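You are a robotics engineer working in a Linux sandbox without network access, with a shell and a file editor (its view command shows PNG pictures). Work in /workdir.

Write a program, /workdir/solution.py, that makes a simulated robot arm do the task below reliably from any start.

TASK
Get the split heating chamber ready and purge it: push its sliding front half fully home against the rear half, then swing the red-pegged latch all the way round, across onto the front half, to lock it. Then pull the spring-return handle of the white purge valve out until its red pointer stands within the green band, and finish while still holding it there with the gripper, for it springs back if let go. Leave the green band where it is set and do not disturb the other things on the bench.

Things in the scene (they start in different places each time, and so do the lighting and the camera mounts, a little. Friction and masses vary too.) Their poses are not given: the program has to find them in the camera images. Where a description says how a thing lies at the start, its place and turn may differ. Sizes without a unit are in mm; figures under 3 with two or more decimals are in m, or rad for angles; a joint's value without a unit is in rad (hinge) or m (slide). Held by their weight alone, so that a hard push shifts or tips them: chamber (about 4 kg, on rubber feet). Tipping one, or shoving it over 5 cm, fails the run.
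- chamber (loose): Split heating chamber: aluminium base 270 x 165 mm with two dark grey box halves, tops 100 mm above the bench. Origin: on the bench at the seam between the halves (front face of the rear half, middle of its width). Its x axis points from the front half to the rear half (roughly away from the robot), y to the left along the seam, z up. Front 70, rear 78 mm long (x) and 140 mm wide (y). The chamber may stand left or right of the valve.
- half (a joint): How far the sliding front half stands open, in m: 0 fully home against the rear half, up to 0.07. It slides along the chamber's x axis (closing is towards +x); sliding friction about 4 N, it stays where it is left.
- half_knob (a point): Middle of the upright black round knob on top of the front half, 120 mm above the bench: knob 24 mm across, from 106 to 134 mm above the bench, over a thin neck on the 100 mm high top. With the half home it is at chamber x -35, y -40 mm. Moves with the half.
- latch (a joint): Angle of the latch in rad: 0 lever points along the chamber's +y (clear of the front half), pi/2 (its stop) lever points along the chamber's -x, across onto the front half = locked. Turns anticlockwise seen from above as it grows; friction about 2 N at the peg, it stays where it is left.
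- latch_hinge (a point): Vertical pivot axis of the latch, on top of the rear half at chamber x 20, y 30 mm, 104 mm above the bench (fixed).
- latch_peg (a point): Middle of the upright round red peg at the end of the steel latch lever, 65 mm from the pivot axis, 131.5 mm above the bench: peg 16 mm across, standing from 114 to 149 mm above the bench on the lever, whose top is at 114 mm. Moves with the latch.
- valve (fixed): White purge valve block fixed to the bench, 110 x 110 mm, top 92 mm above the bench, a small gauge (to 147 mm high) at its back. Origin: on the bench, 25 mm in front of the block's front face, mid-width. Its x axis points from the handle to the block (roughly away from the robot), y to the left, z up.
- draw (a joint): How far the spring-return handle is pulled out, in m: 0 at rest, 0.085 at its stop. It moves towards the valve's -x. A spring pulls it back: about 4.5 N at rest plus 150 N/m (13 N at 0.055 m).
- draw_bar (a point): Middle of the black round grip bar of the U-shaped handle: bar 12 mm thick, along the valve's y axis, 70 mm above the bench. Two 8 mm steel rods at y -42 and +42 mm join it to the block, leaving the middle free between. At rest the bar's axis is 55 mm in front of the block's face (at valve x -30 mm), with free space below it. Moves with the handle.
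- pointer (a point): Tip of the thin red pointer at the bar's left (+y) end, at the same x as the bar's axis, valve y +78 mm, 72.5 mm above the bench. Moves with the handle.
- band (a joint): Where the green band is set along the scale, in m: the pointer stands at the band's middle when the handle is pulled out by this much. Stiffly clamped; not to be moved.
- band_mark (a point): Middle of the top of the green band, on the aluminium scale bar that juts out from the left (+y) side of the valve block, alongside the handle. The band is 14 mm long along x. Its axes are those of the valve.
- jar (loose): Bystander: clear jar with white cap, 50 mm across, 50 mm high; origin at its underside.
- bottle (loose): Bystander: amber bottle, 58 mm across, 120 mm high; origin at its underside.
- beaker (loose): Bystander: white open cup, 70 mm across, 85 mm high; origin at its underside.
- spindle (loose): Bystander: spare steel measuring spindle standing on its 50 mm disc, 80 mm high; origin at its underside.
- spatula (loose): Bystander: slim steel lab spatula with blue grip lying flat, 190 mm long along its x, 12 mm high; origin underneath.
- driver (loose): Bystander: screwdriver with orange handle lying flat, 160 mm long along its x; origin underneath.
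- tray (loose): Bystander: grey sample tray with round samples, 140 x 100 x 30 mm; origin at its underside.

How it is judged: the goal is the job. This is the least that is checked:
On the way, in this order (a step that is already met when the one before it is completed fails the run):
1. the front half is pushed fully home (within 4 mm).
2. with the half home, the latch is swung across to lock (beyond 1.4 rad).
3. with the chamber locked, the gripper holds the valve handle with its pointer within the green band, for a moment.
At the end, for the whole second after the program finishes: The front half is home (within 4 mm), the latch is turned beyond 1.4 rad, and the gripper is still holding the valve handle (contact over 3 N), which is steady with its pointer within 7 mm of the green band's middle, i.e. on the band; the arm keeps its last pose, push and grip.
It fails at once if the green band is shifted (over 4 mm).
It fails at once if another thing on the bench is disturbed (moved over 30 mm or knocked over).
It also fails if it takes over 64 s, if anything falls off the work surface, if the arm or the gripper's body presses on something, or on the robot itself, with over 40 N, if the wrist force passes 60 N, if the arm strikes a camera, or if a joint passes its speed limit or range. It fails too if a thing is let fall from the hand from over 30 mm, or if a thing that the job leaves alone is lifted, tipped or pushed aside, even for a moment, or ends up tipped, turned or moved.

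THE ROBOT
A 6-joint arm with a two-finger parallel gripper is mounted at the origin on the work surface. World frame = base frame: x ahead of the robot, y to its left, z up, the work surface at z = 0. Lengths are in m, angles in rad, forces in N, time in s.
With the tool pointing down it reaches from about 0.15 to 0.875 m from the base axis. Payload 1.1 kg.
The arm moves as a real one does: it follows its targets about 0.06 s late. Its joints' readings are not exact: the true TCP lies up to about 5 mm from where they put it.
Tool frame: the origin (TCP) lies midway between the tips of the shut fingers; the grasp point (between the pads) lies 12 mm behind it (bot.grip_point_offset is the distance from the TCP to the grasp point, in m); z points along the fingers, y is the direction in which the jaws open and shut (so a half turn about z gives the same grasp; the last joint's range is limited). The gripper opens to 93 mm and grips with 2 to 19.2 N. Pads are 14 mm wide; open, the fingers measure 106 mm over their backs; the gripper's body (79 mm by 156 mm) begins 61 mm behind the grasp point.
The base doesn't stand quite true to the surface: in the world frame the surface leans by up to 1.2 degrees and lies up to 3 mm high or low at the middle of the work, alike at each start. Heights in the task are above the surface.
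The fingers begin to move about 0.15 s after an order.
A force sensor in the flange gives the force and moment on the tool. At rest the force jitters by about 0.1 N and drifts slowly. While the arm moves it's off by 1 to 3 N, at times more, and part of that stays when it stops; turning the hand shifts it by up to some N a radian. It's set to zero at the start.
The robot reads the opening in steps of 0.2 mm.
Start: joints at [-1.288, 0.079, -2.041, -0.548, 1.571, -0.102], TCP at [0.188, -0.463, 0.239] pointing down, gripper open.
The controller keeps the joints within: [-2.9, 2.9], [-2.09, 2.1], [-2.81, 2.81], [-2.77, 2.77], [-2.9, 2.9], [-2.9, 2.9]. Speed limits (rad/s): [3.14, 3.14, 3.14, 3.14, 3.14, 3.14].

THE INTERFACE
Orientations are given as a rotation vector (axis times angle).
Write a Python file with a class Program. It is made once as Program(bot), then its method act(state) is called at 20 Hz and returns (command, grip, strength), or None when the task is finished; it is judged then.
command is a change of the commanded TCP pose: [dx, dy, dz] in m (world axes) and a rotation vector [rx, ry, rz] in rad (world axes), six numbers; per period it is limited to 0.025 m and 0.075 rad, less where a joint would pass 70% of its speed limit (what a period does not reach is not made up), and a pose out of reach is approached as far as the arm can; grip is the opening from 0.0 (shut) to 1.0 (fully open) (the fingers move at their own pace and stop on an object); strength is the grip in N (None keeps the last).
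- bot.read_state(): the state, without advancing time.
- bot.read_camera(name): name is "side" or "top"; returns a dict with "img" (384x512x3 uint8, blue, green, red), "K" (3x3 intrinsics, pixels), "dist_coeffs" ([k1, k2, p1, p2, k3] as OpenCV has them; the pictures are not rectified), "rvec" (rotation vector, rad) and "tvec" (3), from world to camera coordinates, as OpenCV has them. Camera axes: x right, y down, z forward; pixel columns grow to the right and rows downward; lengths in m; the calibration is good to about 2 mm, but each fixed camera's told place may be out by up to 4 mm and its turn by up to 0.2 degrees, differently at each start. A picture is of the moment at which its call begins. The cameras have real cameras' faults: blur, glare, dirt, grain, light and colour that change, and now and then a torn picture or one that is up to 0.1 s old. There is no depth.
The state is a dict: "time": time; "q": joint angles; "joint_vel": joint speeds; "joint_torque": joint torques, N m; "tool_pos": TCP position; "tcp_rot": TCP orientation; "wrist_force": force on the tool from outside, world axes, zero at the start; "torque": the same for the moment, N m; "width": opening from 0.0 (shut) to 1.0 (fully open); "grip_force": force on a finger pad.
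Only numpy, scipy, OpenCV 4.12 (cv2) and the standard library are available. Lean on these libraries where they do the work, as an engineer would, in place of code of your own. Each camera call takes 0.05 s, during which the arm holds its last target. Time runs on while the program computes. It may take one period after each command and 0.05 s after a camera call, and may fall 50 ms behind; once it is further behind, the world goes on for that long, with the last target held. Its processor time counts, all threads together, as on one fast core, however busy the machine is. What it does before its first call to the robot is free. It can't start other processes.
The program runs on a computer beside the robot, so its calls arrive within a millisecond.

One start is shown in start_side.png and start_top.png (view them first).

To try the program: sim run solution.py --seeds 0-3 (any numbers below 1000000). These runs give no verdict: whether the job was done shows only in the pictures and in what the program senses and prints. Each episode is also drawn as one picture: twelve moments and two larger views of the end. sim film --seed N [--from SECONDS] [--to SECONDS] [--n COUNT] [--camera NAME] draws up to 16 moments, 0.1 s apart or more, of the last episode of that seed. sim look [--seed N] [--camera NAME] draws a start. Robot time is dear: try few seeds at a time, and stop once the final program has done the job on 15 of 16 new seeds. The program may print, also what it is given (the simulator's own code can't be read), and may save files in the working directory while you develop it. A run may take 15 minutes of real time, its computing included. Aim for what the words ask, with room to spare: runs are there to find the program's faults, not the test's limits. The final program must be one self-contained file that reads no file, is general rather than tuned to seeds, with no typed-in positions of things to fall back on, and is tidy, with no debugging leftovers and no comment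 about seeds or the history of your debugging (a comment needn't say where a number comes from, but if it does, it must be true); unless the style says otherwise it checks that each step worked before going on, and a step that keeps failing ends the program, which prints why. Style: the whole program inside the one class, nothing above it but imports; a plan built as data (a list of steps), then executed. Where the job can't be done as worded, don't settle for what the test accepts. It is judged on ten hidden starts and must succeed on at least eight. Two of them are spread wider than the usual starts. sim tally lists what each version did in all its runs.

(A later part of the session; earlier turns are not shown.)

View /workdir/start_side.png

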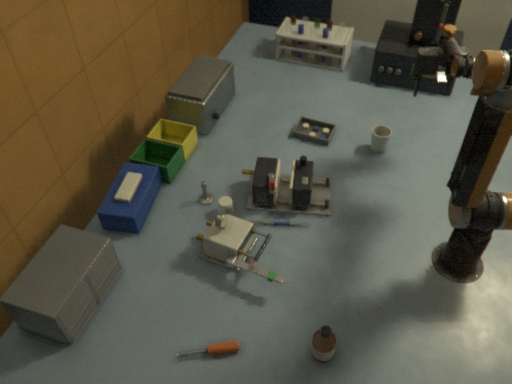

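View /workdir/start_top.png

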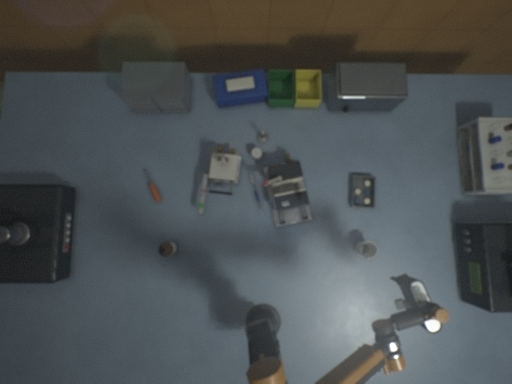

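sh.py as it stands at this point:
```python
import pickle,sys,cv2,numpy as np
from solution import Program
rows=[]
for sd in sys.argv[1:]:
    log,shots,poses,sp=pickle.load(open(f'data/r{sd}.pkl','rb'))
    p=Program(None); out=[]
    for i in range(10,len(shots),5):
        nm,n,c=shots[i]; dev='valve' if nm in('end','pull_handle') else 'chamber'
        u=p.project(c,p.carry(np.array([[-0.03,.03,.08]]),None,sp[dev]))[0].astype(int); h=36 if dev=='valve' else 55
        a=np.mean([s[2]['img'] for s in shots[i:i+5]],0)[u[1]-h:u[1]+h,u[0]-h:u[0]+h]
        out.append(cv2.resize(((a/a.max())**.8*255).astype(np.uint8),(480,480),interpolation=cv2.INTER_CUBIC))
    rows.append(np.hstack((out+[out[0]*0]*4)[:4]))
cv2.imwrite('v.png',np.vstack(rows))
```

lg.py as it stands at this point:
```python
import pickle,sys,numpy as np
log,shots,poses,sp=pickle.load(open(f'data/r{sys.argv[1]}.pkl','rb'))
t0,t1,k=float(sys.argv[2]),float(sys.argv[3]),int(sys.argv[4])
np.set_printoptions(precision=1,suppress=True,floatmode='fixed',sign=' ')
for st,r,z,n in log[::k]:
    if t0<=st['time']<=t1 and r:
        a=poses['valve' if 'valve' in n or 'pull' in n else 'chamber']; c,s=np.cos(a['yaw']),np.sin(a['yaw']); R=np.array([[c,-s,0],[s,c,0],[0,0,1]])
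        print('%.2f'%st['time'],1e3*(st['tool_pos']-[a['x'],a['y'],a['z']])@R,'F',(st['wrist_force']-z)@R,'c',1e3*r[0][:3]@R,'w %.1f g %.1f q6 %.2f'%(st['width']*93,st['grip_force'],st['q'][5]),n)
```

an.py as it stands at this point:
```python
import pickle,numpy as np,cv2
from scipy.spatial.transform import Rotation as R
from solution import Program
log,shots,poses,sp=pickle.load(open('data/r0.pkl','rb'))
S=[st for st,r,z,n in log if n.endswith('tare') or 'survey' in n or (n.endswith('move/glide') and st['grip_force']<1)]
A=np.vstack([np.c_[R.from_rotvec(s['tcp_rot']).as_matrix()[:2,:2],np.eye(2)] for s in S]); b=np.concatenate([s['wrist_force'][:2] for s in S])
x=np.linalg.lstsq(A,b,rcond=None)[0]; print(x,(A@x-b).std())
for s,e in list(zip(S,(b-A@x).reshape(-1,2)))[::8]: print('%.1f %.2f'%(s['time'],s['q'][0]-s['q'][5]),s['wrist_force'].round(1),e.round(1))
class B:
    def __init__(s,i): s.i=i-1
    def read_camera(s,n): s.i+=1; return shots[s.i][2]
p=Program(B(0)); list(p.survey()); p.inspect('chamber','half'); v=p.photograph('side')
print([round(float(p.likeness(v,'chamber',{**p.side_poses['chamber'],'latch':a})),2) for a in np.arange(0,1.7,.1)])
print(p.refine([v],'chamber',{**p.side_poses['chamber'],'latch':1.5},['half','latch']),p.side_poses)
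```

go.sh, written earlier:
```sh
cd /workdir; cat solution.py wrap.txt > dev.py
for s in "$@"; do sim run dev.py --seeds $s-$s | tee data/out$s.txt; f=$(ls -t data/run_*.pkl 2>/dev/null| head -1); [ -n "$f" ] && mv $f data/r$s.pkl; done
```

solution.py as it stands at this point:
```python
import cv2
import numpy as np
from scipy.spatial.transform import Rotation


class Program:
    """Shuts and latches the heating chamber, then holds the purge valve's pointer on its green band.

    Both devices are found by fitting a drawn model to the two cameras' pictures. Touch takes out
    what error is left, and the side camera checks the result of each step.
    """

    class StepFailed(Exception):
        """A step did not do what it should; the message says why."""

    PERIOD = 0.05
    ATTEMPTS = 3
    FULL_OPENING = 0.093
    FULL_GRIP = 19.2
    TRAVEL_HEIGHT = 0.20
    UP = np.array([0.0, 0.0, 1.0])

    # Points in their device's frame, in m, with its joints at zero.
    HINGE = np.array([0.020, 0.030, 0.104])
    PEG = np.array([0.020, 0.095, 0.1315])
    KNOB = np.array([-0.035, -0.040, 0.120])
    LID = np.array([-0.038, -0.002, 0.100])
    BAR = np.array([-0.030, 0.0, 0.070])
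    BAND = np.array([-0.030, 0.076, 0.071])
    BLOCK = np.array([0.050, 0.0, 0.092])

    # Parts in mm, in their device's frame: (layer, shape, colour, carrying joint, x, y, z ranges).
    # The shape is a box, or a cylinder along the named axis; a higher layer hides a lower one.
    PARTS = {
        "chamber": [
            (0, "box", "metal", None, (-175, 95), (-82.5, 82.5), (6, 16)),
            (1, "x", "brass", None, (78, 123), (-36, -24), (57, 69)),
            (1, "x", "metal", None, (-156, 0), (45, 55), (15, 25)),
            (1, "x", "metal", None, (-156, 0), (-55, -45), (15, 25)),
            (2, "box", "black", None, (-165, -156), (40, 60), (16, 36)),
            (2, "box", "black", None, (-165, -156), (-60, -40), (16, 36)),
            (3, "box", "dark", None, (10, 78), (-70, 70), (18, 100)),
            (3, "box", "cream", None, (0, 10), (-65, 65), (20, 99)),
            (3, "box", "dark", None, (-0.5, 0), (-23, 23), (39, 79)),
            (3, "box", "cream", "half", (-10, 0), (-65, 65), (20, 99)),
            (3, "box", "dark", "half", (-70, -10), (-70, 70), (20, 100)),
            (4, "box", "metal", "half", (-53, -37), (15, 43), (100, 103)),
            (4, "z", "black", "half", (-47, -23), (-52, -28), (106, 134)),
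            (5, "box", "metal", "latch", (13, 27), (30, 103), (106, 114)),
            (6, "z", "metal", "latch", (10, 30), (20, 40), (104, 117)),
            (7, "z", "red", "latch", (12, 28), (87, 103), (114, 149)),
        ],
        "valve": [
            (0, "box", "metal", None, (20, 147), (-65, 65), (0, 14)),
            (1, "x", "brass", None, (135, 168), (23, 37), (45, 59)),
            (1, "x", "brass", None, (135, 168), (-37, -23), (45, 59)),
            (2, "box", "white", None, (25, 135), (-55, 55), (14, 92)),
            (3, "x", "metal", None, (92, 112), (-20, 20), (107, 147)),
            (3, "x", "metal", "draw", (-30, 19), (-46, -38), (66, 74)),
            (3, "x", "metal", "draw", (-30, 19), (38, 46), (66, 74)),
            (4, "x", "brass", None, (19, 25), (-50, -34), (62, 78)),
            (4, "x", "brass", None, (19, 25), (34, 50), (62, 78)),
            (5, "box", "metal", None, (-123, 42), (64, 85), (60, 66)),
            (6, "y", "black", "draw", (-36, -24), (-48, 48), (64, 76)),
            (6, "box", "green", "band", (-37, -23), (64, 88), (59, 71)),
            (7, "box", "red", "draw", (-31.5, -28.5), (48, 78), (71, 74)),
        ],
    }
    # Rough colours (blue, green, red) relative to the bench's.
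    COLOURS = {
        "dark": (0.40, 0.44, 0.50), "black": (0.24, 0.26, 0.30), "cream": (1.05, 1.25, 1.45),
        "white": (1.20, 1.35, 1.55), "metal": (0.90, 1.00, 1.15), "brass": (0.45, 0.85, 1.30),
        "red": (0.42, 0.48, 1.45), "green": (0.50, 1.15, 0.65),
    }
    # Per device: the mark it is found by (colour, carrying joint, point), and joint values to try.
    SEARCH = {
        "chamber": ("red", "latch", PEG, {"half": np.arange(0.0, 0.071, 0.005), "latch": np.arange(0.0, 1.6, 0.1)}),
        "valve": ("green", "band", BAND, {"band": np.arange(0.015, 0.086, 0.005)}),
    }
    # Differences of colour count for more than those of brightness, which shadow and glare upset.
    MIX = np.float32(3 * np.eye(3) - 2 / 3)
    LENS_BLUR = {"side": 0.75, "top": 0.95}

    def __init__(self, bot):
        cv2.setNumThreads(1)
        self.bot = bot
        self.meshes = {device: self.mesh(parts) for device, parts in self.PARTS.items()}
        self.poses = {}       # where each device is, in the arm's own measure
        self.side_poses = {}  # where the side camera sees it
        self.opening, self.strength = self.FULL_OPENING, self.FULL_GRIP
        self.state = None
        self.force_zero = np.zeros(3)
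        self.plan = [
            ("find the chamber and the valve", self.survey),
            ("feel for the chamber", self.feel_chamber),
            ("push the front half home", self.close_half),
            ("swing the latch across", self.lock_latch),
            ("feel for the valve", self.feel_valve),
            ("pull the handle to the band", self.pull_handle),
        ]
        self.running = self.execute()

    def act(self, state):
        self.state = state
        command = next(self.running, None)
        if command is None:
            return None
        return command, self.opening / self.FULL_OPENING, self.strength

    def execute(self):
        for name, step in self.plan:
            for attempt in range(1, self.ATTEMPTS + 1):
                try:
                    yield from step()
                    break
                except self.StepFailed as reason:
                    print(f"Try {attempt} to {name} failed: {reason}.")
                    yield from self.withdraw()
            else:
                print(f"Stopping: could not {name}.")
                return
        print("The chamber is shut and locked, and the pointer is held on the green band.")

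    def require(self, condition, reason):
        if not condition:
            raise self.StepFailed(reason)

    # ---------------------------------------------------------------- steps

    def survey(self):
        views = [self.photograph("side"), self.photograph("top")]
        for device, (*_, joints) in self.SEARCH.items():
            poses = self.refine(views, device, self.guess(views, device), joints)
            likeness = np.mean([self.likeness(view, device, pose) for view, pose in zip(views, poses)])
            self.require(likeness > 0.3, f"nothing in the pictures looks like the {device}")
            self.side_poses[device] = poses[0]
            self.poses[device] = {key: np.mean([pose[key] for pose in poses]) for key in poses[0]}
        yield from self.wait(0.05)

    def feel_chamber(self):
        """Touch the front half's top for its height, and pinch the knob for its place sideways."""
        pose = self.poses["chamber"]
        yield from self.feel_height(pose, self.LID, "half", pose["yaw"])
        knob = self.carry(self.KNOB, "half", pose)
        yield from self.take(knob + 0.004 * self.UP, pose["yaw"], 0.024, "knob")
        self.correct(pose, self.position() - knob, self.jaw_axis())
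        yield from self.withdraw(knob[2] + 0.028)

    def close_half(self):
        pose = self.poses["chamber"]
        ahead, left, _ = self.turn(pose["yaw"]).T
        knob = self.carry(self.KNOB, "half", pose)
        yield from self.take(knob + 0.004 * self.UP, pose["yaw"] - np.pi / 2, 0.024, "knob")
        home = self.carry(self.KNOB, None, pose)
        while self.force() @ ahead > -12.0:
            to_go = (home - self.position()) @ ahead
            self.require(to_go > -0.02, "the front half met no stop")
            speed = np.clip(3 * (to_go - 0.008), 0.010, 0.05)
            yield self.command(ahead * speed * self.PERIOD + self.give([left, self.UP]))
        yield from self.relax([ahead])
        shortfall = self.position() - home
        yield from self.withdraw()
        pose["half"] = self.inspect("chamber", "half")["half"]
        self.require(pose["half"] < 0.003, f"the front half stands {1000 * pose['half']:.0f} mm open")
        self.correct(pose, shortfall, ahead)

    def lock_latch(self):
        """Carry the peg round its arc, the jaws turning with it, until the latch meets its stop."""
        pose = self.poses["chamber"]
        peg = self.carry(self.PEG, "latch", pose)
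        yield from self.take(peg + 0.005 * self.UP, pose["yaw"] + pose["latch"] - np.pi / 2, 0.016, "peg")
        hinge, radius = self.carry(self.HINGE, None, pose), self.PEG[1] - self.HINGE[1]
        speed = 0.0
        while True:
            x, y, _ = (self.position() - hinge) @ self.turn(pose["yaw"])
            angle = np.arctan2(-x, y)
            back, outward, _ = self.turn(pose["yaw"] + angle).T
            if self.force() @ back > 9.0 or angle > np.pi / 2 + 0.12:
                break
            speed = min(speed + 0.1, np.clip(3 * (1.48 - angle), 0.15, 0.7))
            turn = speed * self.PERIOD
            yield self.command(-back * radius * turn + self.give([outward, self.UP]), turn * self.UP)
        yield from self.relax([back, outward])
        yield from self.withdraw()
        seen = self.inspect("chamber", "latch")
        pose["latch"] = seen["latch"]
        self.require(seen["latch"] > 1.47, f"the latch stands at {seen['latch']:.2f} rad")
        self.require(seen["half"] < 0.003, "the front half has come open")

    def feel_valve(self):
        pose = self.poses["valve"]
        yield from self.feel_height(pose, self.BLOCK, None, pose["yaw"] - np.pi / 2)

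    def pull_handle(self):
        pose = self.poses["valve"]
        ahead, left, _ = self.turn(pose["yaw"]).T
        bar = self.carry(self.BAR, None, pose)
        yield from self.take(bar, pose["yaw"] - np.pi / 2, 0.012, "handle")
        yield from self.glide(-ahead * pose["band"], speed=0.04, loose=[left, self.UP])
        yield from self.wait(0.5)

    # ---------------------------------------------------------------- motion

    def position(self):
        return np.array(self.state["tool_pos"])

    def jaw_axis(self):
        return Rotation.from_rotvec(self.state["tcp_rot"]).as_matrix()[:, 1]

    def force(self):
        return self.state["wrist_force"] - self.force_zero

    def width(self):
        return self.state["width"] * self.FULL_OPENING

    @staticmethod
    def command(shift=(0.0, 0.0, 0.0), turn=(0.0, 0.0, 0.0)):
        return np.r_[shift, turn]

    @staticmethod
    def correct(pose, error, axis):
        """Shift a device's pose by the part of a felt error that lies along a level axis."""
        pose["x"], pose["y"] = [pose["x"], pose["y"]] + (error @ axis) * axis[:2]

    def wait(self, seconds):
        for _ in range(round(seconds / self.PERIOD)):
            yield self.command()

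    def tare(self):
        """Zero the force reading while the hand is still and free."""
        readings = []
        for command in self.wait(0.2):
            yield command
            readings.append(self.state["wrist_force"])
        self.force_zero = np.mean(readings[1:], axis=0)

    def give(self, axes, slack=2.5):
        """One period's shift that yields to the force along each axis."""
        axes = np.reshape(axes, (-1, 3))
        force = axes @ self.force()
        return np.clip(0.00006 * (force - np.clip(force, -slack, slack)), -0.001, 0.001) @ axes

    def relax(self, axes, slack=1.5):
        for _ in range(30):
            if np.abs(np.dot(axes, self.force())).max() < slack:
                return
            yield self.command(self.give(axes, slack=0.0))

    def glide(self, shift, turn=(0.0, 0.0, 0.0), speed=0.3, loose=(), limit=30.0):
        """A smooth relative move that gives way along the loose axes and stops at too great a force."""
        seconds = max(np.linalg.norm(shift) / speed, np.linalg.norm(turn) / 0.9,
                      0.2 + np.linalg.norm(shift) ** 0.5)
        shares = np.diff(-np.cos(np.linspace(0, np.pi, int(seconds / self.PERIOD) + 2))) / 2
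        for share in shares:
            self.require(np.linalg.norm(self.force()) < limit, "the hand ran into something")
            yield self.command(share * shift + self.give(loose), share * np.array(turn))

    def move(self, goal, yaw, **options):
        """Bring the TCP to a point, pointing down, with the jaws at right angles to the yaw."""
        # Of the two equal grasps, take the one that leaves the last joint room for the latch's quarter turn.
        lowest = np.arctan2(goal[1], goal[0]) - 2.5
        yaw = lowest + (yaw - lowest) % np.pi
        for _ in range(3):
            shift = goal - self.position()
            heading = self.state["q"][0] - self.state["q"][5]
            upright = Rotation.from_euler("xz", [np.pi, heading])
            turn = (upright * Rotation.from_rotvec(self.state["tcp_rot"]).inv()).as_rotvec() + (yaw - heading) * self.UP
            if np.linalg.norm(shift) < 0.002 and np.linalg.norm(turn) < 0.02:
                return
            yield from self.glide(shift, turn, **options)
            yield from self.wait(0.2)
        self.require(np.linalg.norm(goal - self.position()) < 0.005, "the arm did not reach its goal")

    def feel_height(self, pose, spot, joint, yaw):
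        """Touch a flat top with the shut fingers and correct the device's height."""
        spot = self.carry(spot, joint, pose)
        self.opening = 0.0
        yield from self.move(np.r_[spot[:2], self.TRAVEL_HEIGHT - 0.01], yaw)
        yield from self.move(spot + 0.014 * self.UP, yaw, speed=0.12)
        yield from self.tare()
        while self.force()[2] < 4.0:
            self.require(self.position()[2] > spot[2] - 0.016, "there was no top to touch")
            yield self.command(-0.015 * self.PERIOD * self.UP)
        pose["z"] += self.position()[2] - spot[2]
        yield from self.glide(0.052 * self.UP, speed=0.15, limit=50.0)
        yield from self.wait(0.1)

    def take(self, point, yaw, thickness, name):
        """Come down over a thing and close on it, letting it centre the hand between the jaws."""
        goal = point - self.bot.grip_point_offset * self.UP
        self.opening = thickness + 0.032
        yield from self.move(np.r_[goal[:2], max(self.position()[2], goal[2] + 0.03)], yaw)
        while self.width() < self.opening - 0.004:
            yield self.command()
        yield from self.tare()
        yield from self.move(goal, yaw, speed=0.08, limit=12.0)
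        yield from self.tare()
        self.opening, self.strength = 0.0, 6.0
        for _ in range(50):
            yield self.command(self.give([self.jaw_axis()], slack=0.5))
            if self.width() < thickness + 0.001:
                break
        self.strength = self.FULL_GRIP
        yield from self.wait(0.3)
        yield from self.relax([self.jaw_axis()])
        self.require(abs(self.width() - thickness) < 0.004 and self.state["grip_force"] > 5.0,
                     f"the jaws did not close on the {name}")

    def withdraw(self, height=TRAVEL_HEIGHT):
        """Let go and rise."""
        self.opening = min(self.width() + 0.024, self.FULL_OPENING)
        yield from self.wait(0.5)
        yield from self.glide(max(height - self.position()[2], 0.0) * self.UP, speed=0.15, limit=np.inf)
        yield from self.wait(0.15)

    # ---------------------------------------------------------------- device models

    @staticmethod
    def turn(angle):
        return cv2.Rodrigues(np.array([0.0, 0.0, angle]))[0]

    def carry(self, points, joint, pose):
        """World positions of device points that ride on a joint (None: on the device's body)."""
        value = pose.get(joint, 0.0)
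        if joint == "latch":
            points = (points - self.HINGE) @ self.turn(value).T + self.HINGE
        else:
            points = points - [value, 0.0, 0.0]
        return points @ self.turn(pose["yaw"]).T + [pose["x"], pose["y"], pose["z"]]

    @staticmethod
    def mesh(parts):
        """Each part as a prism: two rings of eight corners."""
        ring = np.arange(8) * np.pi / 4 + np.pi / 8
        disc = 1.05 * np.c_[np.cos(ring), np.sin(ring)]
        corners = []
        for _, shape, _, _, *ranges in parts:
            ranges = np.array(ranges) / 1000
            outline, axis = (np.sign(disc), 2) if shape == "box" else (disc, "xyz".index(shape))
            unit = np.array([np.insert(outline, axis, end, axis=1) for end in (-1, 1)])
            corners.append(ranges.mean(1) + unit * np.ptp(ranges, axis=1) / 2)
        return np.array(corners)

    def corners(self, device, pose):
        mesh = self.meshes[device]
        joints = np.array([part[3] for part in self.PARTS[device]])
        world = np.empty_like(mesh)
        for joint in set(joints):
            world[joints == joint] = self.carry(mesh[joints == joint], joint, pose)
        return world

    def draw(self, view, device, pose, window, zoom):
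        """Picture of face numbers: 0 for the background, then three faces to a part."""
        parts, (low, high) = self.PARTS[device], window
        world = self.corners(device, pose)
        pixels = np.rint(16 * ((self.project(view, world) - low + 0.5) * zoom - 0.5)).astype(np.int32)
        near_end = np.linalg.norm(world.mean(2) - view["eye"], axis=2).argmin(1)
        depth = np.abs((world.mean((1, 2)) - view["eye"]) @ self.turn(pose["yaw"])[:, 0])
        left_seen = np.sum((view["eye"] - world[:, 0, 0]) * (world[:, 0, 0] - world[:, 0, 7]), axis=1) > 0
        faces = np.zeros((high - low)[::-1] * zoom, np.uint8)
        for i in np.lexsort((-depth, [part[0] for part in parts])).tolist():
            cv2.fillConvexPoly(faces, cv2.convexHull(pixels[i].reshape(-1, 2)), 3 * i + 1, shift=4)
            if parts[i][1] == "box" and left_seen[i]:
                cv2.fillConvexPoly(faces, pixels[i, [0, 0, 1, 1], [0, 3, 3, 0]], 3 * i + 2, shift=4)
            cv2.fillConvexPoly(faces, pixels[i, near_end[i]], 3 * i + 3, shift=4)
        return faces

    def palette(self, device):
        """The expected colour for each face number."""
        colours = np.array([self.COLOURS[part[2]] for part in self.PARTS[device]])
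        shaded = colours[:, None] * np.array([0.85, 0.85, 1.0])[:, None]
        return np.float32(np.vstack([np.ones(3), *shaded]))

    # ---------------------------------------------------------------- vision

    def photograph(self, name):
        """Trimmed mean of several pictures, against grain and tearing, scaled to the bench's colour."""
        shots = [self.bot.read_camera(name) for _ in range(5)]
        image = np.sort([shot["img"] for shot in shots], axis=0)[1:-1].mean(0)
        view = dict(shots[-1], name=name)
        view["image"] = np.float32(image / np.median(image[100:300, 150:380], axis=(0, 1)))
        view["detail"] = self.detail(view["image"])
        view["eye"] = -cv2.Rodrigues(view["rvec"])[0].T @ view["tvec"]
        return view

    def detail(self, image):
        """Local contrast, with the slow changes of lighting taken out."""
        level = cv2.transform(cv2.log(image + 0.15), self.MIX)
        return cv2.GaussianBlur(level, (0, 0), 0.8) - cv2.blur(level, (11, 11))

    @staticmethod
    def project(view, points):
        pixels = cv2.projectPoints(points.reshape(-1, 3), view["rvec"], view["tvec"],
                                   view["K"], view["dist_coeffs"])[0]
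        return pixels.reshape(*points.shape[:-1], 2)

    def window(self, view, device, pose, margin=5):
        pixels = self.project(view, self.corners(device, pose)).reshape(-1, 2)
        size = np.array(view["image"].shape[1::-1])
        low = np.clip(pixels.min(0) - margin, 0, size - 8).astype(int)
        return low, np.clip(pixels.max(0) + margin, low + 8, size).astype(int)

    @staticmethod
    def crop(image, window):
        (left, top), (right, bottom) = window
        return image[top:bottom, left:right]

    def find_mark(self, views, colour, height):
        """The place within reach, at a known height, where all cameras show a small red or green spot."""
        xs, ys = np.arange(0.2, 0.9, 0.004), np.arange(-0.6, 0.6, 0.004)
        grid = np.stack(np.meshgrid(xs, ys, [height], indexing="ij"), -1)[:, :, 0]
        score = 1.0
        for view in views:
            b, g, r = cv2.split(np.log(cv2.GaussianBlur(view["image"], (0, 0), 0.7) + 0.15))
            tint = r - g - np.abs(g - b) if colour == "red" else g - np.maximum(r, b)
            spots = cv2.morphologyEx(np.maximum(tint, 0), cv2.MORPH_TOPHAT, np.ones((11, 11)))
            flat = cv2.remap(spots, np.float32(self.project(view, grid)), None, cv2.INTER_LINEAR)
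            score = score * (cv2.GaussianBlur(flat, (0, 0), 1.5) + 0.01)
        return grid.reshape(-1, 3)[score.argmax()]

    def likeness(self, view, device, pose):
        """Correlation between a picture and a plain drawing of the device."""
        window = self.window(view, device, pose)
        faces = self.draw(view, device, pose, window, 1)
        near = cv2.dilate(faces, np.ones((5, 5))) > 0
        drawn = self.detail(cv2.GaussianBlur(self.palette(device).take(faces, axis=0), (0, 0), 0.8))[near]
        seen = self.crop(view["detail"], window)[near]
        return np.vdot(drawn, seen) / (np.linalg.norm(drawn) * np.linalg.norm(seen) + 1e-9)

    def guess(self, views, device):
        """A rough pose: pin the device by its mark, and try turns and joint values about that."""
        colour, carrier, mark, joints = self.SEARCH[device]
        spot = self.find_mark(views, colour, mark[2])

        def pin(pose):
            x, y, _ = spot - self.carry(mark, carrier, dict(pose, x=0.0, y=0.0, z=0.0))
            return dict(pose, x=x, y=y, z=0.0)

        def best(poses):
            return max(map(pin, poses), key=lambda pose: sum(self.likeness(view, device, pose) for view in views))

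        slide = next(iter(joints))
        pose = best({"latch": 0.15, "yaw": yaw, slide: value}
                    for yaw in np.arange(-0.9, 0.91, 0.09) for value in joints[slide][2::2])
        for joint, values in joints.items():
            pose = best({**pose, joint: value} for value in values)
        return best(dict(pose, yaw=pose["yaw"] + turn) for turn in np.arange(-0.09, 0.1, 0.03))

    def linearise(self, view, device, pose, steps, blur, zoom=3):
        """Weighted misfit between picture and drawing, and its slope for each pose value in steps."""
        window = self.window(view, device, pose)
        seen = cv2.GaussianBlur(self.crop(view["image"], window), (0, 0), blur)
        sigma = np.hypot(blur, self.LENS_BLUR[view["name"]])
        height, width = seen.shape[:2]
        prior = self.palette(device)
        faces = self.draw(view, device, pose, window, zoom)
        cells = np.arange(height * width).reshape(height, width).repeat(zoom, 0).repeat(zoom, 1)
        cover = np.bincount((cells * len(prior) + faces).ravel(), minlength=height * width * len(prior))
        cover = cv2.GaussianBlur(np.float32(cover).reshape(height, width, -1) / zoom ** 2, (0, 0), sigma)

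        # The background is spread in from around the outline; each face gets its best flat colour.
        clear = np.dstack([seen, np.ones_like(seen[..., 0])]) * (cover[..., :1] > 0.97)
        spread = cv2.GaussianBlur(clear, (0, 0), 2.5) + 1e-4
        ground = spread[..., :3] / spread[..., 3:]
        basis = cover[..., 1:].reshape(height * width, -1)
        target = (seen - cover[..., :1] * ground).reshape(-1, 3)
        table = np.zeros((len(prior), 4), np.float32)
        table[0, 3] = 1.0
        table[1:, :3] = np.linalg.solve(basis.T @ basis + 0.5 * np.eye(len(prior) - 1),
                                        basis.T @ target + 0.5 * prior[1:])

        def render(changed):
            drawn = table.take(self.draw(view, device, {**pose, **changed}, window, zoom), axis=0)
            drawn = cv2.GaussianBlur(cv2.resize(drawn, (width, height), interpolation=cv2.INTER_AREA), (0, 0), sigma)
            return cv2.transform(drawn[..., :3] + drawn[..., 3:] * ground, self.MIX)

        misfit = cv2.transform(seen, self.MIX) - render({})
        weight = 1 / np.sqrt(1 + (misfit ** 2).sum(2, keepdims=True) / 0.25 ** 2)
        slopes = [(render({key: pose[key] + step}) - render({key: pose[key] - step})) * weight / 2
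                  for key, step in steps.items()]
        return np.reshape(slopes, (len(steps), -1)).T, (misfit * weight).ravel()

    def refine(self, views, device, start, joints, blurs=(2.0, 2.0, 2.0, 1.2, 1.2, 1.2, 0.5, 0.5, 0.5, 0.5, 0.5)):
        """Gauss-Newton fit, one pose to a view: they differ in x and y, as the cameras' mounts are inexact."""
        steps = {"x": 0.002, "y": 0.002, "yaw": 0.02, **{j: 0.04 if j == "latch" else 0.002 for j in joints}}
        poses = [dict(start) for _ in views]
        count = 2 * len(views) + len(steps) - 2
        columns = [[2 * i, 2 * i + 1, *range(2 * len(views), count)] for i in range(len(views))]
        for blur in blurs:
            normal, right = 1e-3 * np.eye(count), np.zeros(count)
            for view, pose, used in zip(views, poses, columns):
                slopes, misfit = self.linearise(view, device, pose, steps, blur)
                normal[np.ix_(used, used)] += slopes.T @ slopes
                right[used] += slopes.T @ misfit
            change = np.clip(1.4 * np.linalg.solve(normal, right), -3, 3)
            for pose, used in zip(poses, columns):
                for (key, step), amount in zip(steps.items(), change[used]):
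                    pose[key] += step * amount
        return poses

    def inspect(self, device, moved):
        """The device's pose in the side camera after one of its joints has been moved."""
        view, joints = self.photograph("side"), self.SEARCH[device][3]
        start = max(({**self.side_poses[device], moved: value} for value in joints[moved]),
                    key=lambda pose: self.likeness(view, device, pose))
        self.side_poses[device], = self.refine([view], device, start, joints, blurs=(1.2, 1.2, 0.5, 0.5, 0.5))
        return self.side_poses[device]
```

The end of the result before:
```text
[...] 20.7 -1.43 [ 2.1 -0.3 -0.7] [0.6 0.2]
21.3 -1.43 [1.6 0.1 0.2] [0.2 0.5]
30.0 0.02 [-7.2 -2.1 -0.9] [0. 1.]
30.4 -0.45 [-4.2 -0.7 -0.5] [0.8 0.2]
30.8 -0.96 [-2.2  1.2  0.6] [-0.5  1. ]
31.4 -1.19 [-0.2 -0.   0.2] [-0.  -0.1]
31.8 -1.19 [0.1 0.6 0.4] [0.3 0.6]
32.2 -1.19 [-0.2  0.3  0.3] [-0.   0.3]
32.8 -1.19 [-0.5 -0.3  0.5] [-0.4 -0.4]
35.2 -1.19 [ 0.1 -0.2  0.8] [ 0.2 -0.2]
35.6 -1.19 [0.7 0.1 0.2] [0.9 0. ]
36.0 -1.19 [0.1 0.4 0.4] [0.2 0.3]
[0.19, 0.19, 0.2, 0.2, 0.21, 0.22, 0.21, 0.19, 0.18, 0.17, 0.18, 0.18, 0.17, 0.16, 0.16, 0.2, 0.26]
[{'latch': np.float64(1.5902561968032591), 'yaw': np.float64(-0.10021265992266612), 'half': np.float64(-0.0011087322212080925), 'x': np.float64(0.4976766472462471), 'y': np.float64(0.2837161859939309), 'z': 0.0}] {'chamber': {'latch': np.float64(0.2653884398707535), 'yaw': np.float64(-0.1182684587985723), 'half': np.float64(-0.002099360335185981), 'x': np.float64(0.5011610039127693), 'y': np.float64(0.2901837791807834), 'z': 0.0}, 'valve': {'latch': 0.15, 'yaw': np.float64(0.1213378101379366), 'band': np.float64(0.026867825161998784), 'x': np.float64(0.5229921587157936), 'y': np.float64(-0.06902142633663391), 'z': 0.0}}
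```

```bash
cd /workdir; python3 - <<'E'
s=open('solution.py').read()
def rep(a,b):
    global s
    assert a in s,a
    s=s.replace(a,b)
def between(a,b,new):
    global s
    i=s.index(a); j=s.index(b,i); s=s[:i]+new+s[j:]
rep('(10, 78), (-70','(9, 78), (-70'); rep('(0, 10), (-65','(0, 9), (-65'); rep('(-10, 0), (-65','(-9, 0), (-65'); rep('(-70, -10)','(-70, -9)')
rep('"latch": np.arange(0.0, 1.6, 0.1)','"latch": np.linspace(0.0, np.pi / 2, 17)')
rep('''        self.force_zero = np.zeros(3)
''','''        self.idle_readings = []
        self.force_zero, self.hand_bias = np.zeros(3), np.zeros(3)
''')
rep('''        yield from self.wait(0.05)

    def feel_chamber''','''        yield from self.tare()

    def feel_chamber''')
between('    def jaw_axis','    def width','''    def attitude(self):
        return Rotation.from_rotvec(self.state["tcp_rot"])

    def jaw_axis(self):
        return self.attitude().apply([0.0, 1.0, 0.0])

    def force(self):
        return self.state["wrist_force"] - self.force_zero - self.attitude().apply(self.hand_bias)

''')
rep('(upright * Rotation.from_rotvec(self.state["tcp_rot"]).inv())','(upright * self.attitude().inv())')
between('    def tare','    def give','''    def tare(self):
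        """Zero the force while the hand is free, and fit the part of the offset that turns with the hand."""
        for command in self.wait(0.2):
            yield command
            self.idle_readings.append((self.attitude().as_matrix(), self.state["wrist_force"]))
        turns, forces = map(np.array, zip(*self.idle_readings))
        spread = (turns - turns.mean(0)).reshape(-1, 3)
        self.hand_bias = np.linalg.solve(spread.T @ spread + 0.05 * np.eye(3), spread.T @ forces.ravel())
        self.force_zero = np.mean(forces[-3:] - turns[-3:] @ self.hand_bias, axis=0)

''')
between('        while self.force() @ ahead > -12.0','        yield from self.withdraw()\n        pose["half"]','''        resistance = []
        while True:
            to_go = (home - self.position()) @ ahead
            resistance.append(-self.force() @ ahead)
            if self.stopped(resistance, near=to_go < 0.012):
                break
            self.require(to_go > -0.02, "the front half met no stop")
            speed = np.clip(3 * (to_go - 0.008), 0.009, 0.05)
            yield self.command(ahead * speed * self.PERIOD + self.give([left, self.UP]))
        shortfall = self.position() - home
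        yield self.command(-0.0015 * ahead)
''')
rep('        speed = 0.0\n','        speed, resistance = 0.0, []\n')
rep('''            if self.force() @ back > 9.0 or angle > np.pi / 2 + 0.12:
''','''            resistance.append(self.force() @ back)
            if self.stopped(resistance, near=angle > 1.42) or angle > np.pi / 2 + 0.12:
''')
rep('        yield from self.relax([back, outward])\n        yield from self.withdraw()','        yield self.command(0.001 * back)\n        yield from self.withdraw(self.VIEWING_HEIGHT)')
rep('    TRAVEL_HEIGHT = 0.20\n','    TRAVEL_HEIGHT = 0.20\n    VIEWING_HEIGHT = 0.25\n')
rep('''    def glide(''','''    @staticmethod
    def stopped(resistance, near):
        """Whether a push has met a stop: near its end, a rise above the sliding friction is enough."""
        rise = np.mean(resistance[-2:]) - np.median(resistance[-25:])
        return resistance[-1] > 13.0 or (near and rise > 3.0)

    def glide(''')
between('        self.opening, self.strength = 0.0, 6.0','        yield from self.wait(0.3)','''        self.strength = 4.0
        for _ in range(60):
            self.opening = max(self.opening - 0.002, 0.0)
            yield self.command(self.give([self.jaw_axis()], slack=0.7))
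            if self.width() < thickness + 0.001:
                break
        self.opening, self.strength = 0.0, self.FULL_GRIP
''')
rep('''        yield from self.wait(0.3)
        yield from self.relax([self.jaw_axis()])
''','''        yield from self.wait(0.3)
        yield from self.relax(self.jaw_axis())
''')
between('    def relax','    @staticmethod\n    def stopped','''    def relax(self, axis):
        for _ in range(30):
            if abs(self.force() @ axis) < 1.5:
                return
            yield self.command(self.give([axis], slack=0.0))

''')
between('    def inspect','        return self.side_poses[device]','''    def inspect(self, device, moved, expected):
        """The device's pose in the side camera after one of its joints has been moved."""
        view, joints = self.photograph("side"), self.SEARCH[device][3]
        body, = self.refine([view], device, {**self.side_poses[device], moved: expected}, joints, blurs=(2.0, 1.2))
        start = max(({**body, moved: value} for value in joints[moved]),
                    key=lambda pose: self.likeness(view, device, pose))
        self.side_poses[device], = self.refine([view], device, start, joints, blurs=(1.2, 0.5, 0.5, 0.5))
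''')
rep('self.inspect("chamber", "half")','self.inspect("chamber", "half", 0.0)'); rep('self.inspect("chamber", "latch")','self.inspect("chamber", "latch", np.pi / 2)')
open('solution.py','w').write(s)
E
sed -i 's/s.log.append((st,r,s.force_zero,/s.log.append((st,r,st["wrist_force"]-s.force(),/' wrap.txt
bash go.sh 0 9; python3 sh.py 0 9
```

View /workdir/v.png

```text
seed 0: ran (41.43 s, 2.28 s of it while the program computed)
  peaks (forces smoothed over 0.04 s; joint_speed as a share of its limit): {'wrist_N': 13.07, 'joint_speed': 0.49}
  printed:
      2.7 survey {'c': {'latch': 0.2564, 'yaw': -0.1145, 'half': 0.0606, 'x': 0.5029, 'y': 0.288, 'z': 0.0}, 'v': {'latch': 0.15, 'yaw': 0.1213, 'band': 0.0269, 'x': 0.5236, 'y': -0.0716, 'z': 0.0}}
          correct 1.3
     12.5 feel_chamber {'c': {'latch': 0.2564, 'yaw': -0.1145, 'half': 0.0606, 'x': 0.5028, 'y': 0.2867, 'z': 0.0009}}
          seen {'latch': 0.27, 'yaw': -0.1179, 'half': -0.0013, 'x': 0.5014, 'y': 0.2902, 'z': 0.0}
          correct 0.2
     20.5 close_half {'c': {'latch': 0.2564, 'yaw': -0.1145, 'half': -0.0013, 'x': 0.5029, 'y': 0.2867, 'z': 0.0009}}
          seen {'latch': 1.5868, 'yaw': -0.119, 'half': -0.0008, 'x': 0.5018, 'y': 0.2903, 'z': 0.0}
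     29.7 lock_latch {'c': {'latch': 1.5868, 'yaw': -0.1145, 'half': -0.0013, 'x': 0.5029, 'y': 0.2867, 'z': 0.0009}}
     34.6 feel_valve {'v': {'latch': 0.15, 'yaw': 0.1213, 'band': 0.0269, 'x': 0.5236, 'y': -0.0716, 'z': -0.002}}
     39.9 pull_handle {'v': {'latch': 0.15, 'yaw': 0.1213, 'band': 0.0269, 'x': 0.5236, 'y': -0.0716, 'z': -0.002}}
    The chamber is shut and locked, and the pointer is held on the green band.
    tag 5416968 t 39.8833
seed 0 drawn, picture: /workdir/pics/film_18_0.png
1 run
seed 9: ran (42.4 s, 2.75 s of it while the program computed)
  peaks (forces smoothed over 0.04 s; joint_speed as a share of its limit): {'wrist_N': 12.29, 'joint_speed': 0.72}
  printed:
      3.3 survey {'c': {'latch': 0.1597, 'yaw': 0.4779, 'half': 0.0439, 'x': 0.6416, 'y': -0.1001, 'z': 0.0}, 'v': {'latch': 0.15, 'yaw': 0.2187, 'band': 0.0288, 'x': 0.6145, 'y': 0.1292, 'z': 0.0}}
          correct -7.9
     13.1 feel_chamber {'c': {'latch': 0.1597, 'yaw': 0.4779, 'half': 0.0439, 'x': 0.6452, 'y': -0.1071, 'z': -0.0017}}
          seen {'latch': 0.1546, 'yaw': 0.4758, 'half': -0.0019, 'x': 0.6386, 'y': -0.0919, 'z': 0.0}
          correct -4.8
     21.0 close_half {'c': {'latch': 0.1597, 'yaw': 0.4779, 'half': -0.0019, 'x': 0.641, 'y': -0.1093, 'z': -0.0017}}
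          seen {'latch': 1.6732, 'yaw': 0.4703, 'half': -0.0019, 'x': 0.6384, 'y': -0.0912, 'z': 0.0}
     29.7 lock_latch {'c': {'latch': 1.6732, 'yaw': 0.4779, 'half': -0.0019, 'x': 0.641, 'y': -0.1093, 'z': -0.0017}}
     35.4 feel_valve {'v': {'latch': 0.15, 'yaw': 0.2187, 'band': 0.0288, 'x': 0.6145, 'y': 0.1292, 'z': -0.0036}}
     40.9 pull_handle {'v': {'latch': 0.15, 'yaw': 0.2187, 'band': 0.0288, 'x': 0.6145, 'y': 0.1292, 'z': -0.0036}}
    The chamber is shut and locked, and the pointer is held on the green band.
    tag 5516948 t 40.85
seed 9 drawn, picture: /workdir/pics/film_19_9.png
1 run
```

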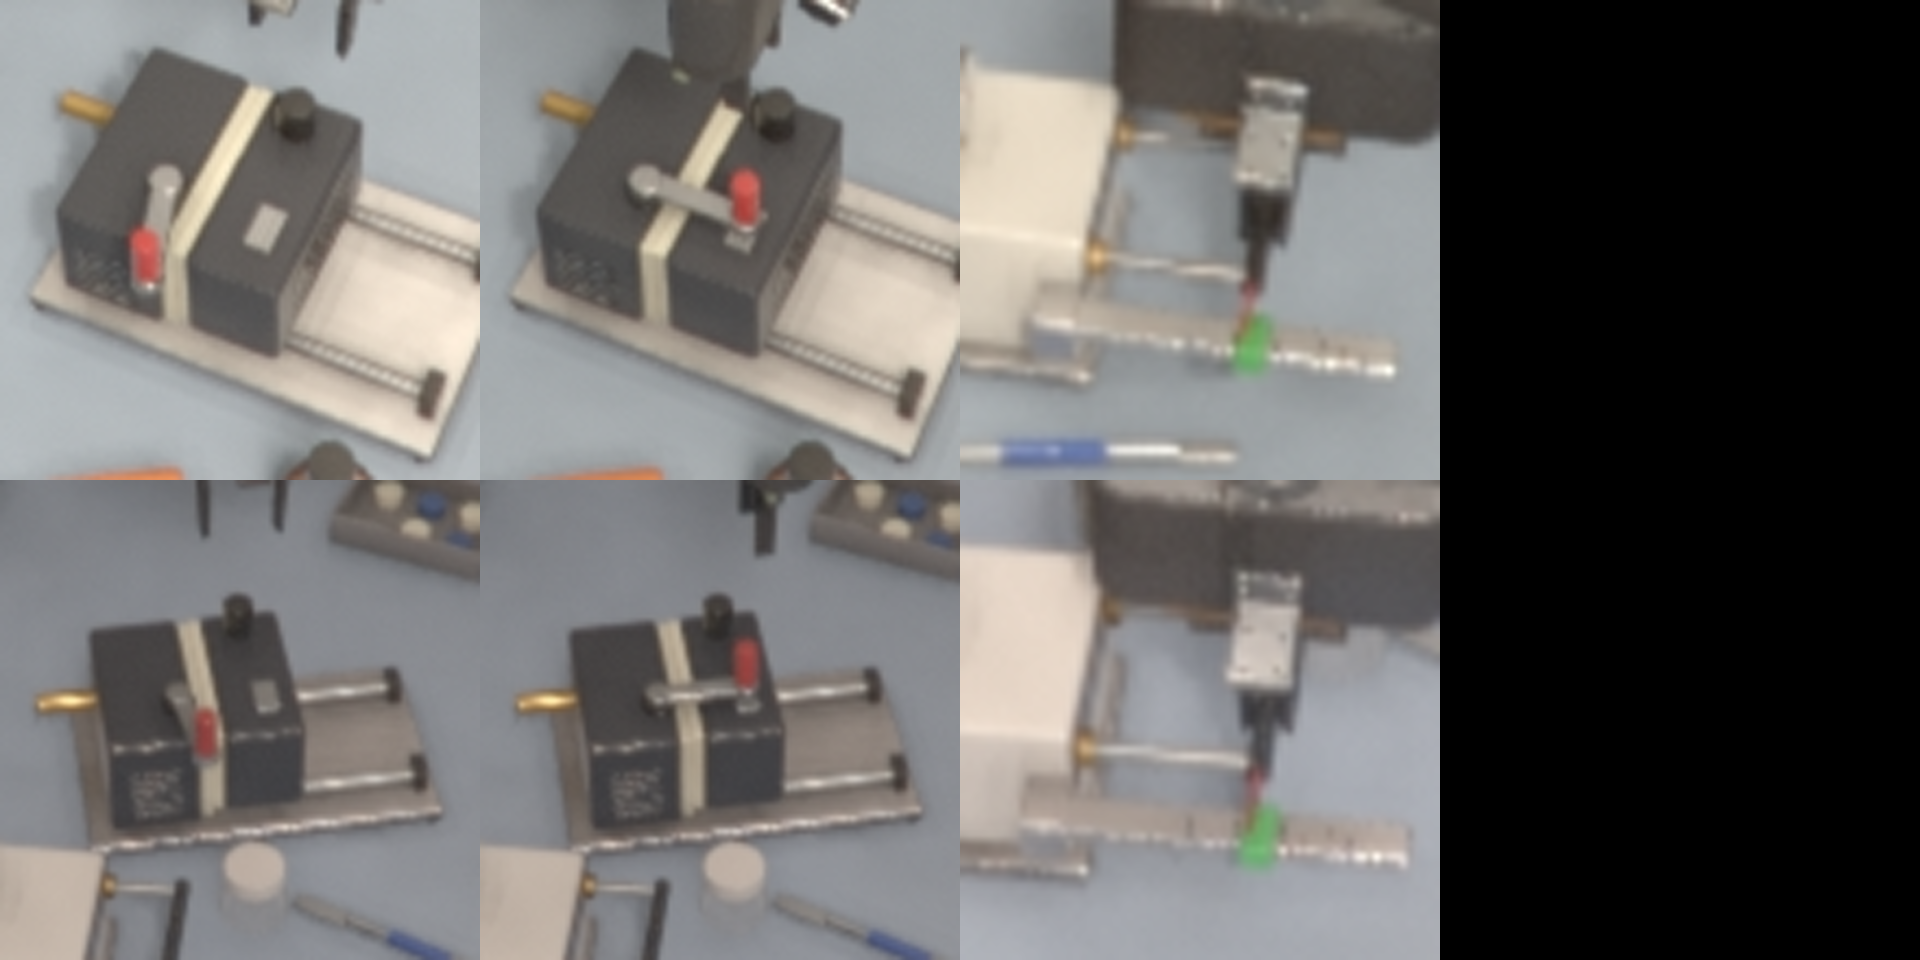

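```bash
cd /workdir; python3 lg.py 9 38 42 2; python3 lg.py 9 10.3 12.5 2;  python3 lg.py 9 26.5 28.6 2; cat > an.py <<'E'
import pickle,numpy as np,cv2,sys
from solution import Program
for sd in sys.argv[1:]:
    log,shots,poses,sp=pickle.load(open(f'data/r{sd}.pkl','rb'))
    i=np.argmax([abs(l[0]['joint_vel']).max() for l in log]); print(log[i][0]['time'],log[i][0]['joint_vel'].round(2),log[i][0]['q'].round(2),log[i][3])
    class B:
        def __init__(s,i): s.i=i-1
        def read_camera(s,n): s.i+=1; return shots[s.i][2]
    p=Program(B(len(shots)-5)); v=p.photograph('side')
    print(sp['valve'],p.refine([v],'valve',{**sp['valve'],'draw':sp['valve']['band']},['band','draw'],blurs=(1.2,.5,.5,.5,.5)))
E
python3 an.py 0 9
```

```text
38.05 [-29.8  -0.0  58.3] F [ 0.1  0.2  0.4] c [ 0.0  0.0  0.0] w 39.0 g 0.0 q6 1.47 pull_handle/take
38.15 [-29.8  -0.0  58.3] F [-0.1  0.4  0.3] c [ 0.0  0.0  0.0] w 35.1 g 0.0 q6 1.47 pull_handle/take
38.25 [-29.8  -0.0  58.3] F [ 0.1 -0.2  0.5] c [ 0.0  0.0  0.0] w 31.1 g 0.0 q6 1.47 pull_handle/take
38.35 [-29.8  -0.0  58.3] F [ 0.0 -0.1  0.4] c [ 0.0  0.0  0.0] w 27.0 g 0.0 q6 1.47 pull_handle/take
38.45 [-29.7  -0.1  58.5] F [-0.0  0.2  0.1] c [ 0.0  0.0  0.0] w 23.1 g 0.0 q6 1.47 pull_handle/take
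38.55 [-30.2  -0.1  58.5] F [-7.8  0.4  7.3] c [-0.4  0.0  0.0] w 19.0 g 4.0 q6 1.47 pull_handle/take
38.65 [-31.1  -0.1  58.5] F [-8.3  0.1  6.6] c [-0.5  0.0  0.0] w 17.2 g 4.0 q6 1.47 pull_handle/take
38.75 [-32.2  -0.0  58.5] F [-8.0 -0.5  6.0] c [-0.4  0.0  0.0] w 15.2 g 4.0 q6 1.47 pull_handle/take
38.85 [-33.1  -0.0  58.5] F [-7.7 -0.3  6.4] c [-0.4 -0.0  0.0] w 13.4 g 4.0 q6 1.47 pull_handle/take
38.95 [-33.9  -0.0  58.5] F [-4.0 -0.8  2.0] c [ 0.0  0.0  0.0] w 11.6 g 19.2 q6 1.47 pull_handle/take/wait
39.05 [-33.9  -0.0  58.5] F [-4.8 -0.8  1.8] c [ 0.0  0.0  0.0] w 11.6 g 19.2 q6 1.47 pull_handle/take/wait
39.15 [-33.9  -0.0  58.5] F [-5.2 -0.8  1.6] c [ 0.0  0.0  0.0] w 11.6 g 19.2 q6 1.47 pull_handle/take/wait
39.25 [-33.9  -0.0  58.5] F [-5.0 -1.0  1.7] c [-0.3 -0.0  0.0] w 11.6 g 19.2 q6 1.47 pull_handle/take/relax
39.35 [-33.9  -0.0  58.5] F [-2.9 -1.2  1.1] c [-0.2 -0.0  0.0] w 11.6 g 19.2 q6 1.47 pull_handle/take/relax
39.45 [-33.9  -0.0  58.5] F [-2.5 -0.9  1.0] c [-0.1 -0.0  0.0] w 11.6 g 19.2 q6 1.47 pull_handle/take/relax
39.55 [-33.9  -0.0  58.5] F [-1.5 -0.9  0.7] c [-0.1 -0.0  0.0] w 11.6 g 19.2 q6 1.47 pull_handle/take/relax
39.65 [-33.9  -0.0  58.6] F [ 2.1 -1.6 -2.0] c [-0.9  0.0  0.0] w 11.6 g 19.2 q6 1.47 pull_handle/glide
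39.75 [-34.7  -0.0  58.6] F [ 5.5 -0.9 -4.6] c [-2.0  0.0 -0.1] w 11.6 g 19.2 q6 1.47 pull_handle/glide
39.85 [-37.8   0.0  58.6] F [ 6.0 -1.1 -4.2] c [-2.8 -0.0 -0.1] w 11.6 g 19.2 q6 1.47 pull_handle/glide
39.95 [-42.7   0.1  58.7] F [ 6.8 -0.7 -4.2] c [-3.0  0.0 -0.1] w 11.6 g 19.2 q6 1.47 pull_handle/glide
40.05 [-48.3   0.1  58.8] F [ 7.8 -0.6 -4.7] c [-2.8 -0.0 -0.1] w 11.6 g 19.2 q6 1.47 pull_handle/glide
40.15 [-53.6   0.2  58.9] F [ 8.2 -0.7 -3.7] c [-2.0 -0.0 -0.1] w 11.6 g 19.2 q6 1.47 pull_handle/glide
40.25 [-57.8   0.2  59.0] F [ 8.7 -0.6 -4.1] c [-0.9  0.0 -0.1] w 11.6 g 19.2 q6 1.47 pull_handle/glide
40.35 [-60.0   0.3  59.0] F [ 8.6 -0.7 -3.2] c [ 0.0  0.0  0.0] w 11.6 g 19.2 q6 1.47 pull_handle/wait
40.45 [-60.4   0.3  59.0] F [ 8.7 -0.1 -3.2] c [ 0.0  0.0  0.0] w 11.6 g 19.2 q6 1.47 pull_handle/wait
40.55 [-60.4   0.3  59.0] F [ 8.7 -0.3 -3.4] c [ 0.0  0.0  0.0] w 11.6 g 19.2 q6 1.47 pull_handle/wait
40.65 [-60.4   0.3  59.0] F [ 8.3 -0.7 -3.6] c [ 0.0  0.0  0.0] w 11.6 g 19.2 q6 1.47 pull_handle/wait
40.75 [-60.4   0.3  59.0] F [ 8.9 -0.5 -3.6] c [ 0.0  0.0  0.0] w 11.6 g 19.2 q6 1.47 pull_handle/wait
10.36 [-74.1 -31.5 112.8] F [ 0.3 -0.3 -0.5] c [ 0.0  0.0  0.0] w 53.0 g 0.0 q6 2.30 feel_chamber/take
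10.46 [-74.1 -31.5 112.9] F [ 0.4 -0.5 -0.1] c [ 0.0  0.0  0.0] w 49.0 g 0.0 q6 2.30 feel_chamber/take
10.56 [-74.1 -31.5 112.9] F [ 0.5 -0.2 -0.4] c [ 0.0  0.0  0.0] w 45.1 g 0.0 q6 2.30 feel_chamber/take
10.66 [-74.1 -31.8 113.0] F [ 1.5 -5.5 -4.1] c [ 0.0 -0.3  0.0] w 41.0 g 2.4 q6 2.30 feel_chamber/take
10.76 [-74.1 -32.1 113.1] F [ 2.7 -8.6 -8.9] c [ 0.0 -0.5  0.0] w 40.1 g 4.0 q6 2.30 feel_chamber/take
10.86 [-74.2 -33.0 113.2] F [ 2.9 -8.3 -8.6] c [ 0.0 -0.5  0.0] w 38.5 g 4.0 q6 2.30 feel_chamber/take
10.96 [-74.2 -33.9 113.2] F [ 3.1 -8.2 -9.0] c [ 0.0 -0.4  0.0] w 36.7 g 4.0 q6 2.29 feel_chamber/take
11.06 [-74.2 -34.8 113.2] F [ 2.7 -8.0 -9.3] c [ 0.0 -0.4  0.0] w 34.9 g 4.0 q6 2.29 feel_chamber/take
11.16 [-74.2 -35.7 113.2] F [ 2.3 -7.9 -9.3] c [ 0.0 -0.4  0.0] w 33.1 g 4.0 q6 2.29 feel_chamber/take
11.26 [-74.2 -36.6 113.2] F [ 2.8 -8.5 -9.2] c [ 0.0 -0.5  0.0] w 31.3 g 4.0 q6 2.29 feel_chamber/take
11.36 [-74.2 -37.5 113.2] F [ 2.3 -8.5 -9.0] c [ 0.0 -0.5  0.0] w 29.5 g 4.0 q6 2.29 feel_chamber/take
11.46 [-74.2 -38.4 113.2] F [ 3.2 -8.5 -8.9] c [ 0.0 -0.5  0.0] w 27.7 g 4.0 q6 2.29 feel_chamber/take
11.56 [-74.2 -39.3 113.2] F [ 2.9 -8.4 -9.4] c [ 0.0 -0.5  0.0] w 25.8 g 4.0 q6 2.29 feel_chamber/take
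11.66 [-74.3 -39.9 113.1] F [ 0.0 -4.0 -5.1] c [ 0.0  0.0  0.0] w 23.4 g 19.2 q6 2.29 feel_chamber/take/wait
11.76 [-74.3 -39.9 113.1] F [ 0.0 -4.0 -5.1] c [ 0.0  0.0  0.0] w 23.4 g 19.2 q6 2.29 feel_chamber/take/wait
11.86 [-74.3 -39.9 113.1] F [-0.8 -4.2 -4.9] c [ 0.0  0.0  0.0] w 23.4 g 19.2 q6 2.29 feel_chamber/take/wait
11.96 [-74.3 -39.9 113.1] F [-1.0 -3.7 -5.3] c [-0.0 -0.2  0.0] w 23.4 g 19.2 q6 2.29 feel_chamber/take/relax
12.06 [-74.3 -40.0 113.1] F [-3.4 -0.6 -2.7] c [ 0.0  0.0  0.0] w 23.4 g 19.2 q6 2.29 feel_chamber/withdraw/wait
12.16 [-74.2 -40.0 113.1] F [-4.2  0.8 -1.8] c [ 0.0  0.0  0.0] w 23.4 g 19.2 q6 2.29 feel_chamber/withdraw/wait
12.26 [-73.1 -40.5 113.9] F [ 0.1 -1.5 -0.6] c [ 0.0  0.0  0.0] w 29.9 g 0.0 q6 2.29 feel_chamber/withdraw/wait
12.36 [-72.5 -41.2 114.7] F [-0.1 -0.3  0.0] c [ 0.0  0.0  0.0] w 44.9 g 0.0 q6 2.29 feel_chamber/withdraw/wait
12.46 [-72.5 -41.2 114.7] F [ 0.2 -0.3 -0.6] c [ 0.0  0.0  0.0] w 47.2 g 0.0 q6 2.29 feel_chamber/withdraw/wait
26.59 [-38.9  59.9 125.9] F [ 7.7 -5.2 -7.8] c [-0.7 -2.2 -0.3] w 15.4 g 19.2 q6 -0.26 lock_latch
26.69 [-40.7  55.8 125.8] F [ 1.5 -2.0 -2.1] c [-0.9 -2.1  0.0] w 15.4 g 19.2 q6 -0.34 lock_latch
26.79 [-42.4  51.6 125.8] F [ 1.7 -3.0 -4.3] c [-0.7 -2.2 -0.1] w 15.4 g 19.2 q6 -0.42 lock_latch
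26.89 [-43.8  47.3 125.8] F [ 4.3 -2.3 -2.7] c [-0.3 -1.7 -0.0] w 15.4 g 19.3 q6 -0.49 lock_latch
26.99 [-44.7  43.6 125.8] F [ 2.2 -1.5 -1.9] c [-0.2 -1.1  0.0] w 15.4 g 19.3 q6 -0.56 lock_latch
27.09 [-45.2  41.1 125.8] F [ 3.2 -2.4 -2.8] c [-0.1 -0.8 -0.0] w 15.4 g 19.3 q6 -0.60 lock_latch
27.19 [-45.5  39.6 125.7] F [ 0.8 -0.5 -0.9] c [-0.1 -0.5  0.0] w 15.4 g 19.3 q6 -0.63 lock_latch
27.29 [-45.7  38.0 125.7] F [ 0.1  0.1  1.6] c [-0.1 -0.5  0.0] w 15.4 g 19.3 q6 -0.65 lock_latch
27.39 [-45.9  36.7 125.6] F [-0.6  0.8  3.4] c [-0.0 -0.5  0.1] w 15.4 g 19.3 q6 -0.67 lock_latch
27.49 [-46.0  35.5 125.6] F [-0.3  1.4  4.8] c [-0.0 -0.5  0.1] w 15.4 g 19.3 q6 -0.68 lock_latch
27.59 [-46.1  34.5 125.6] F [-0.0  1.6  4.4] c [-0.0 -0.5  0.1] w 15.4 g 19.3 q6 -0.70 lock_latch
27.69 [-46.2  33.5 125.6] F [ 1.2  1.6  4.0] c [-0.0 -0.5  0.1] w 15.4 g 19.3 q6 -0.72 lock_latch
27.79 [-46.3  32.5 125.6] F [ 1.3  1.1  3.4] c [-0.0 -0.5  0.1] w 15.4 g 19.3 q6 -0.73 lock_latch
27.89 [-46.3  31.6 125.6] F [ 2.1  1.3  2.9] c [-0.0 -0.5  0.0] w 15.4 g 19.3 q6 -0.75 lock_latch
27.99 [-46.4  30.6 125.6] F [ 2.6  0.7  3.3] c [-0.0 -0.5  0.0] w 15.4 g 19.3 q6 -0.76 lock_latch
28.09 [-46.4  29.7 125.6] F [ 3.3  1.1  2.7] c [ 0.1 -0.5  0.0] w 15.4 g 19.3 q6 -0.78 lock_latch
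28.19 [-46.4  29.3 125.5] F [ 2.3  5.5  6.6] c [-0.0  1.0  0.0] w 15.4 g 19.3 q6 -0.80 lock_latch
28.29 [-46.4  29.3 125.5] F [ 2.0  5.2  5.8] c [ 0.0  0.0  0.0] w 15.4 g 19.3 q6 -0.80 lock_latch/withdraw/wait
28.39 [-46.4  29.3 125.5] F [ 2.5  5.5  6.3] c [ 0.0  0.0  0.0] w 15.4 g 19.3 q6 -0.80 lock_latch/withdraw/wait
28.49 [-48.4  28.5 124.3] F [-0.5  0.0 -0.3] c [ 0.0  0.0  0.0] w 32.4 g 0.0 q6 -0.80 lock_latch/withdraw/wait
28.59 [-48.3  28.7 124.2] F [-0.2  0.2 -0.4] c [ 0.0  0.0  0.0] w 38.5 g 0.0 q6 -0.80 lock_latch/withdraw/wait
4.125 [ 1.53  0.11 -0.02 -0.16 -0.    0.91] [-0.4  -0.45 -2.53 -0.51  1.57  0.23] feel_chamber/feel_height/move/glide
{'latch': 0.15, 'yaw': np.float64(0.12126233452982853), 'band': np.float64(0.026873932722675187), 'x': np.float64(0.5229861655869644), 'y': np.float64(-0.06898385754693093), 'z': 0.0} [{'latch': 0.15, 'yaw': np.float64(0.1173925336064483), 'band': np.float64(0.026881947458319087), 'x': np.float64(0.5225742443890291), 'y': np.float64(-0.06820021130183825), 'z': 0.0, 'draw': np.float64(0.022594763921605587)}]
4.1583 [ 0.91  0.27  0.16 -0.11 -0.    2.25] [-0.79  0.07 -2.12 -0.62  1.57  1.13] feel_chamber/feel_height/move/glide
{'latch': 0.15, 'yaw': np.float64(0.2186572207278692), 'band': np.float64(0.028843239312919964), 'x': np.float64(0.612003018043875), 'y': np.float64(0.1341488133189777), 'z': 0.0} [{'latch': 0.15, 'yaw': np.float64(0.22249796046245332), 'band': np.float64(0.02794743870377235), 'x': np.float64(0.6113201272762335), 'y': np.float64(0.13405658661716308), 'z': 0.0, 'draw': np.float64(0.02404749568371031)}]
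```

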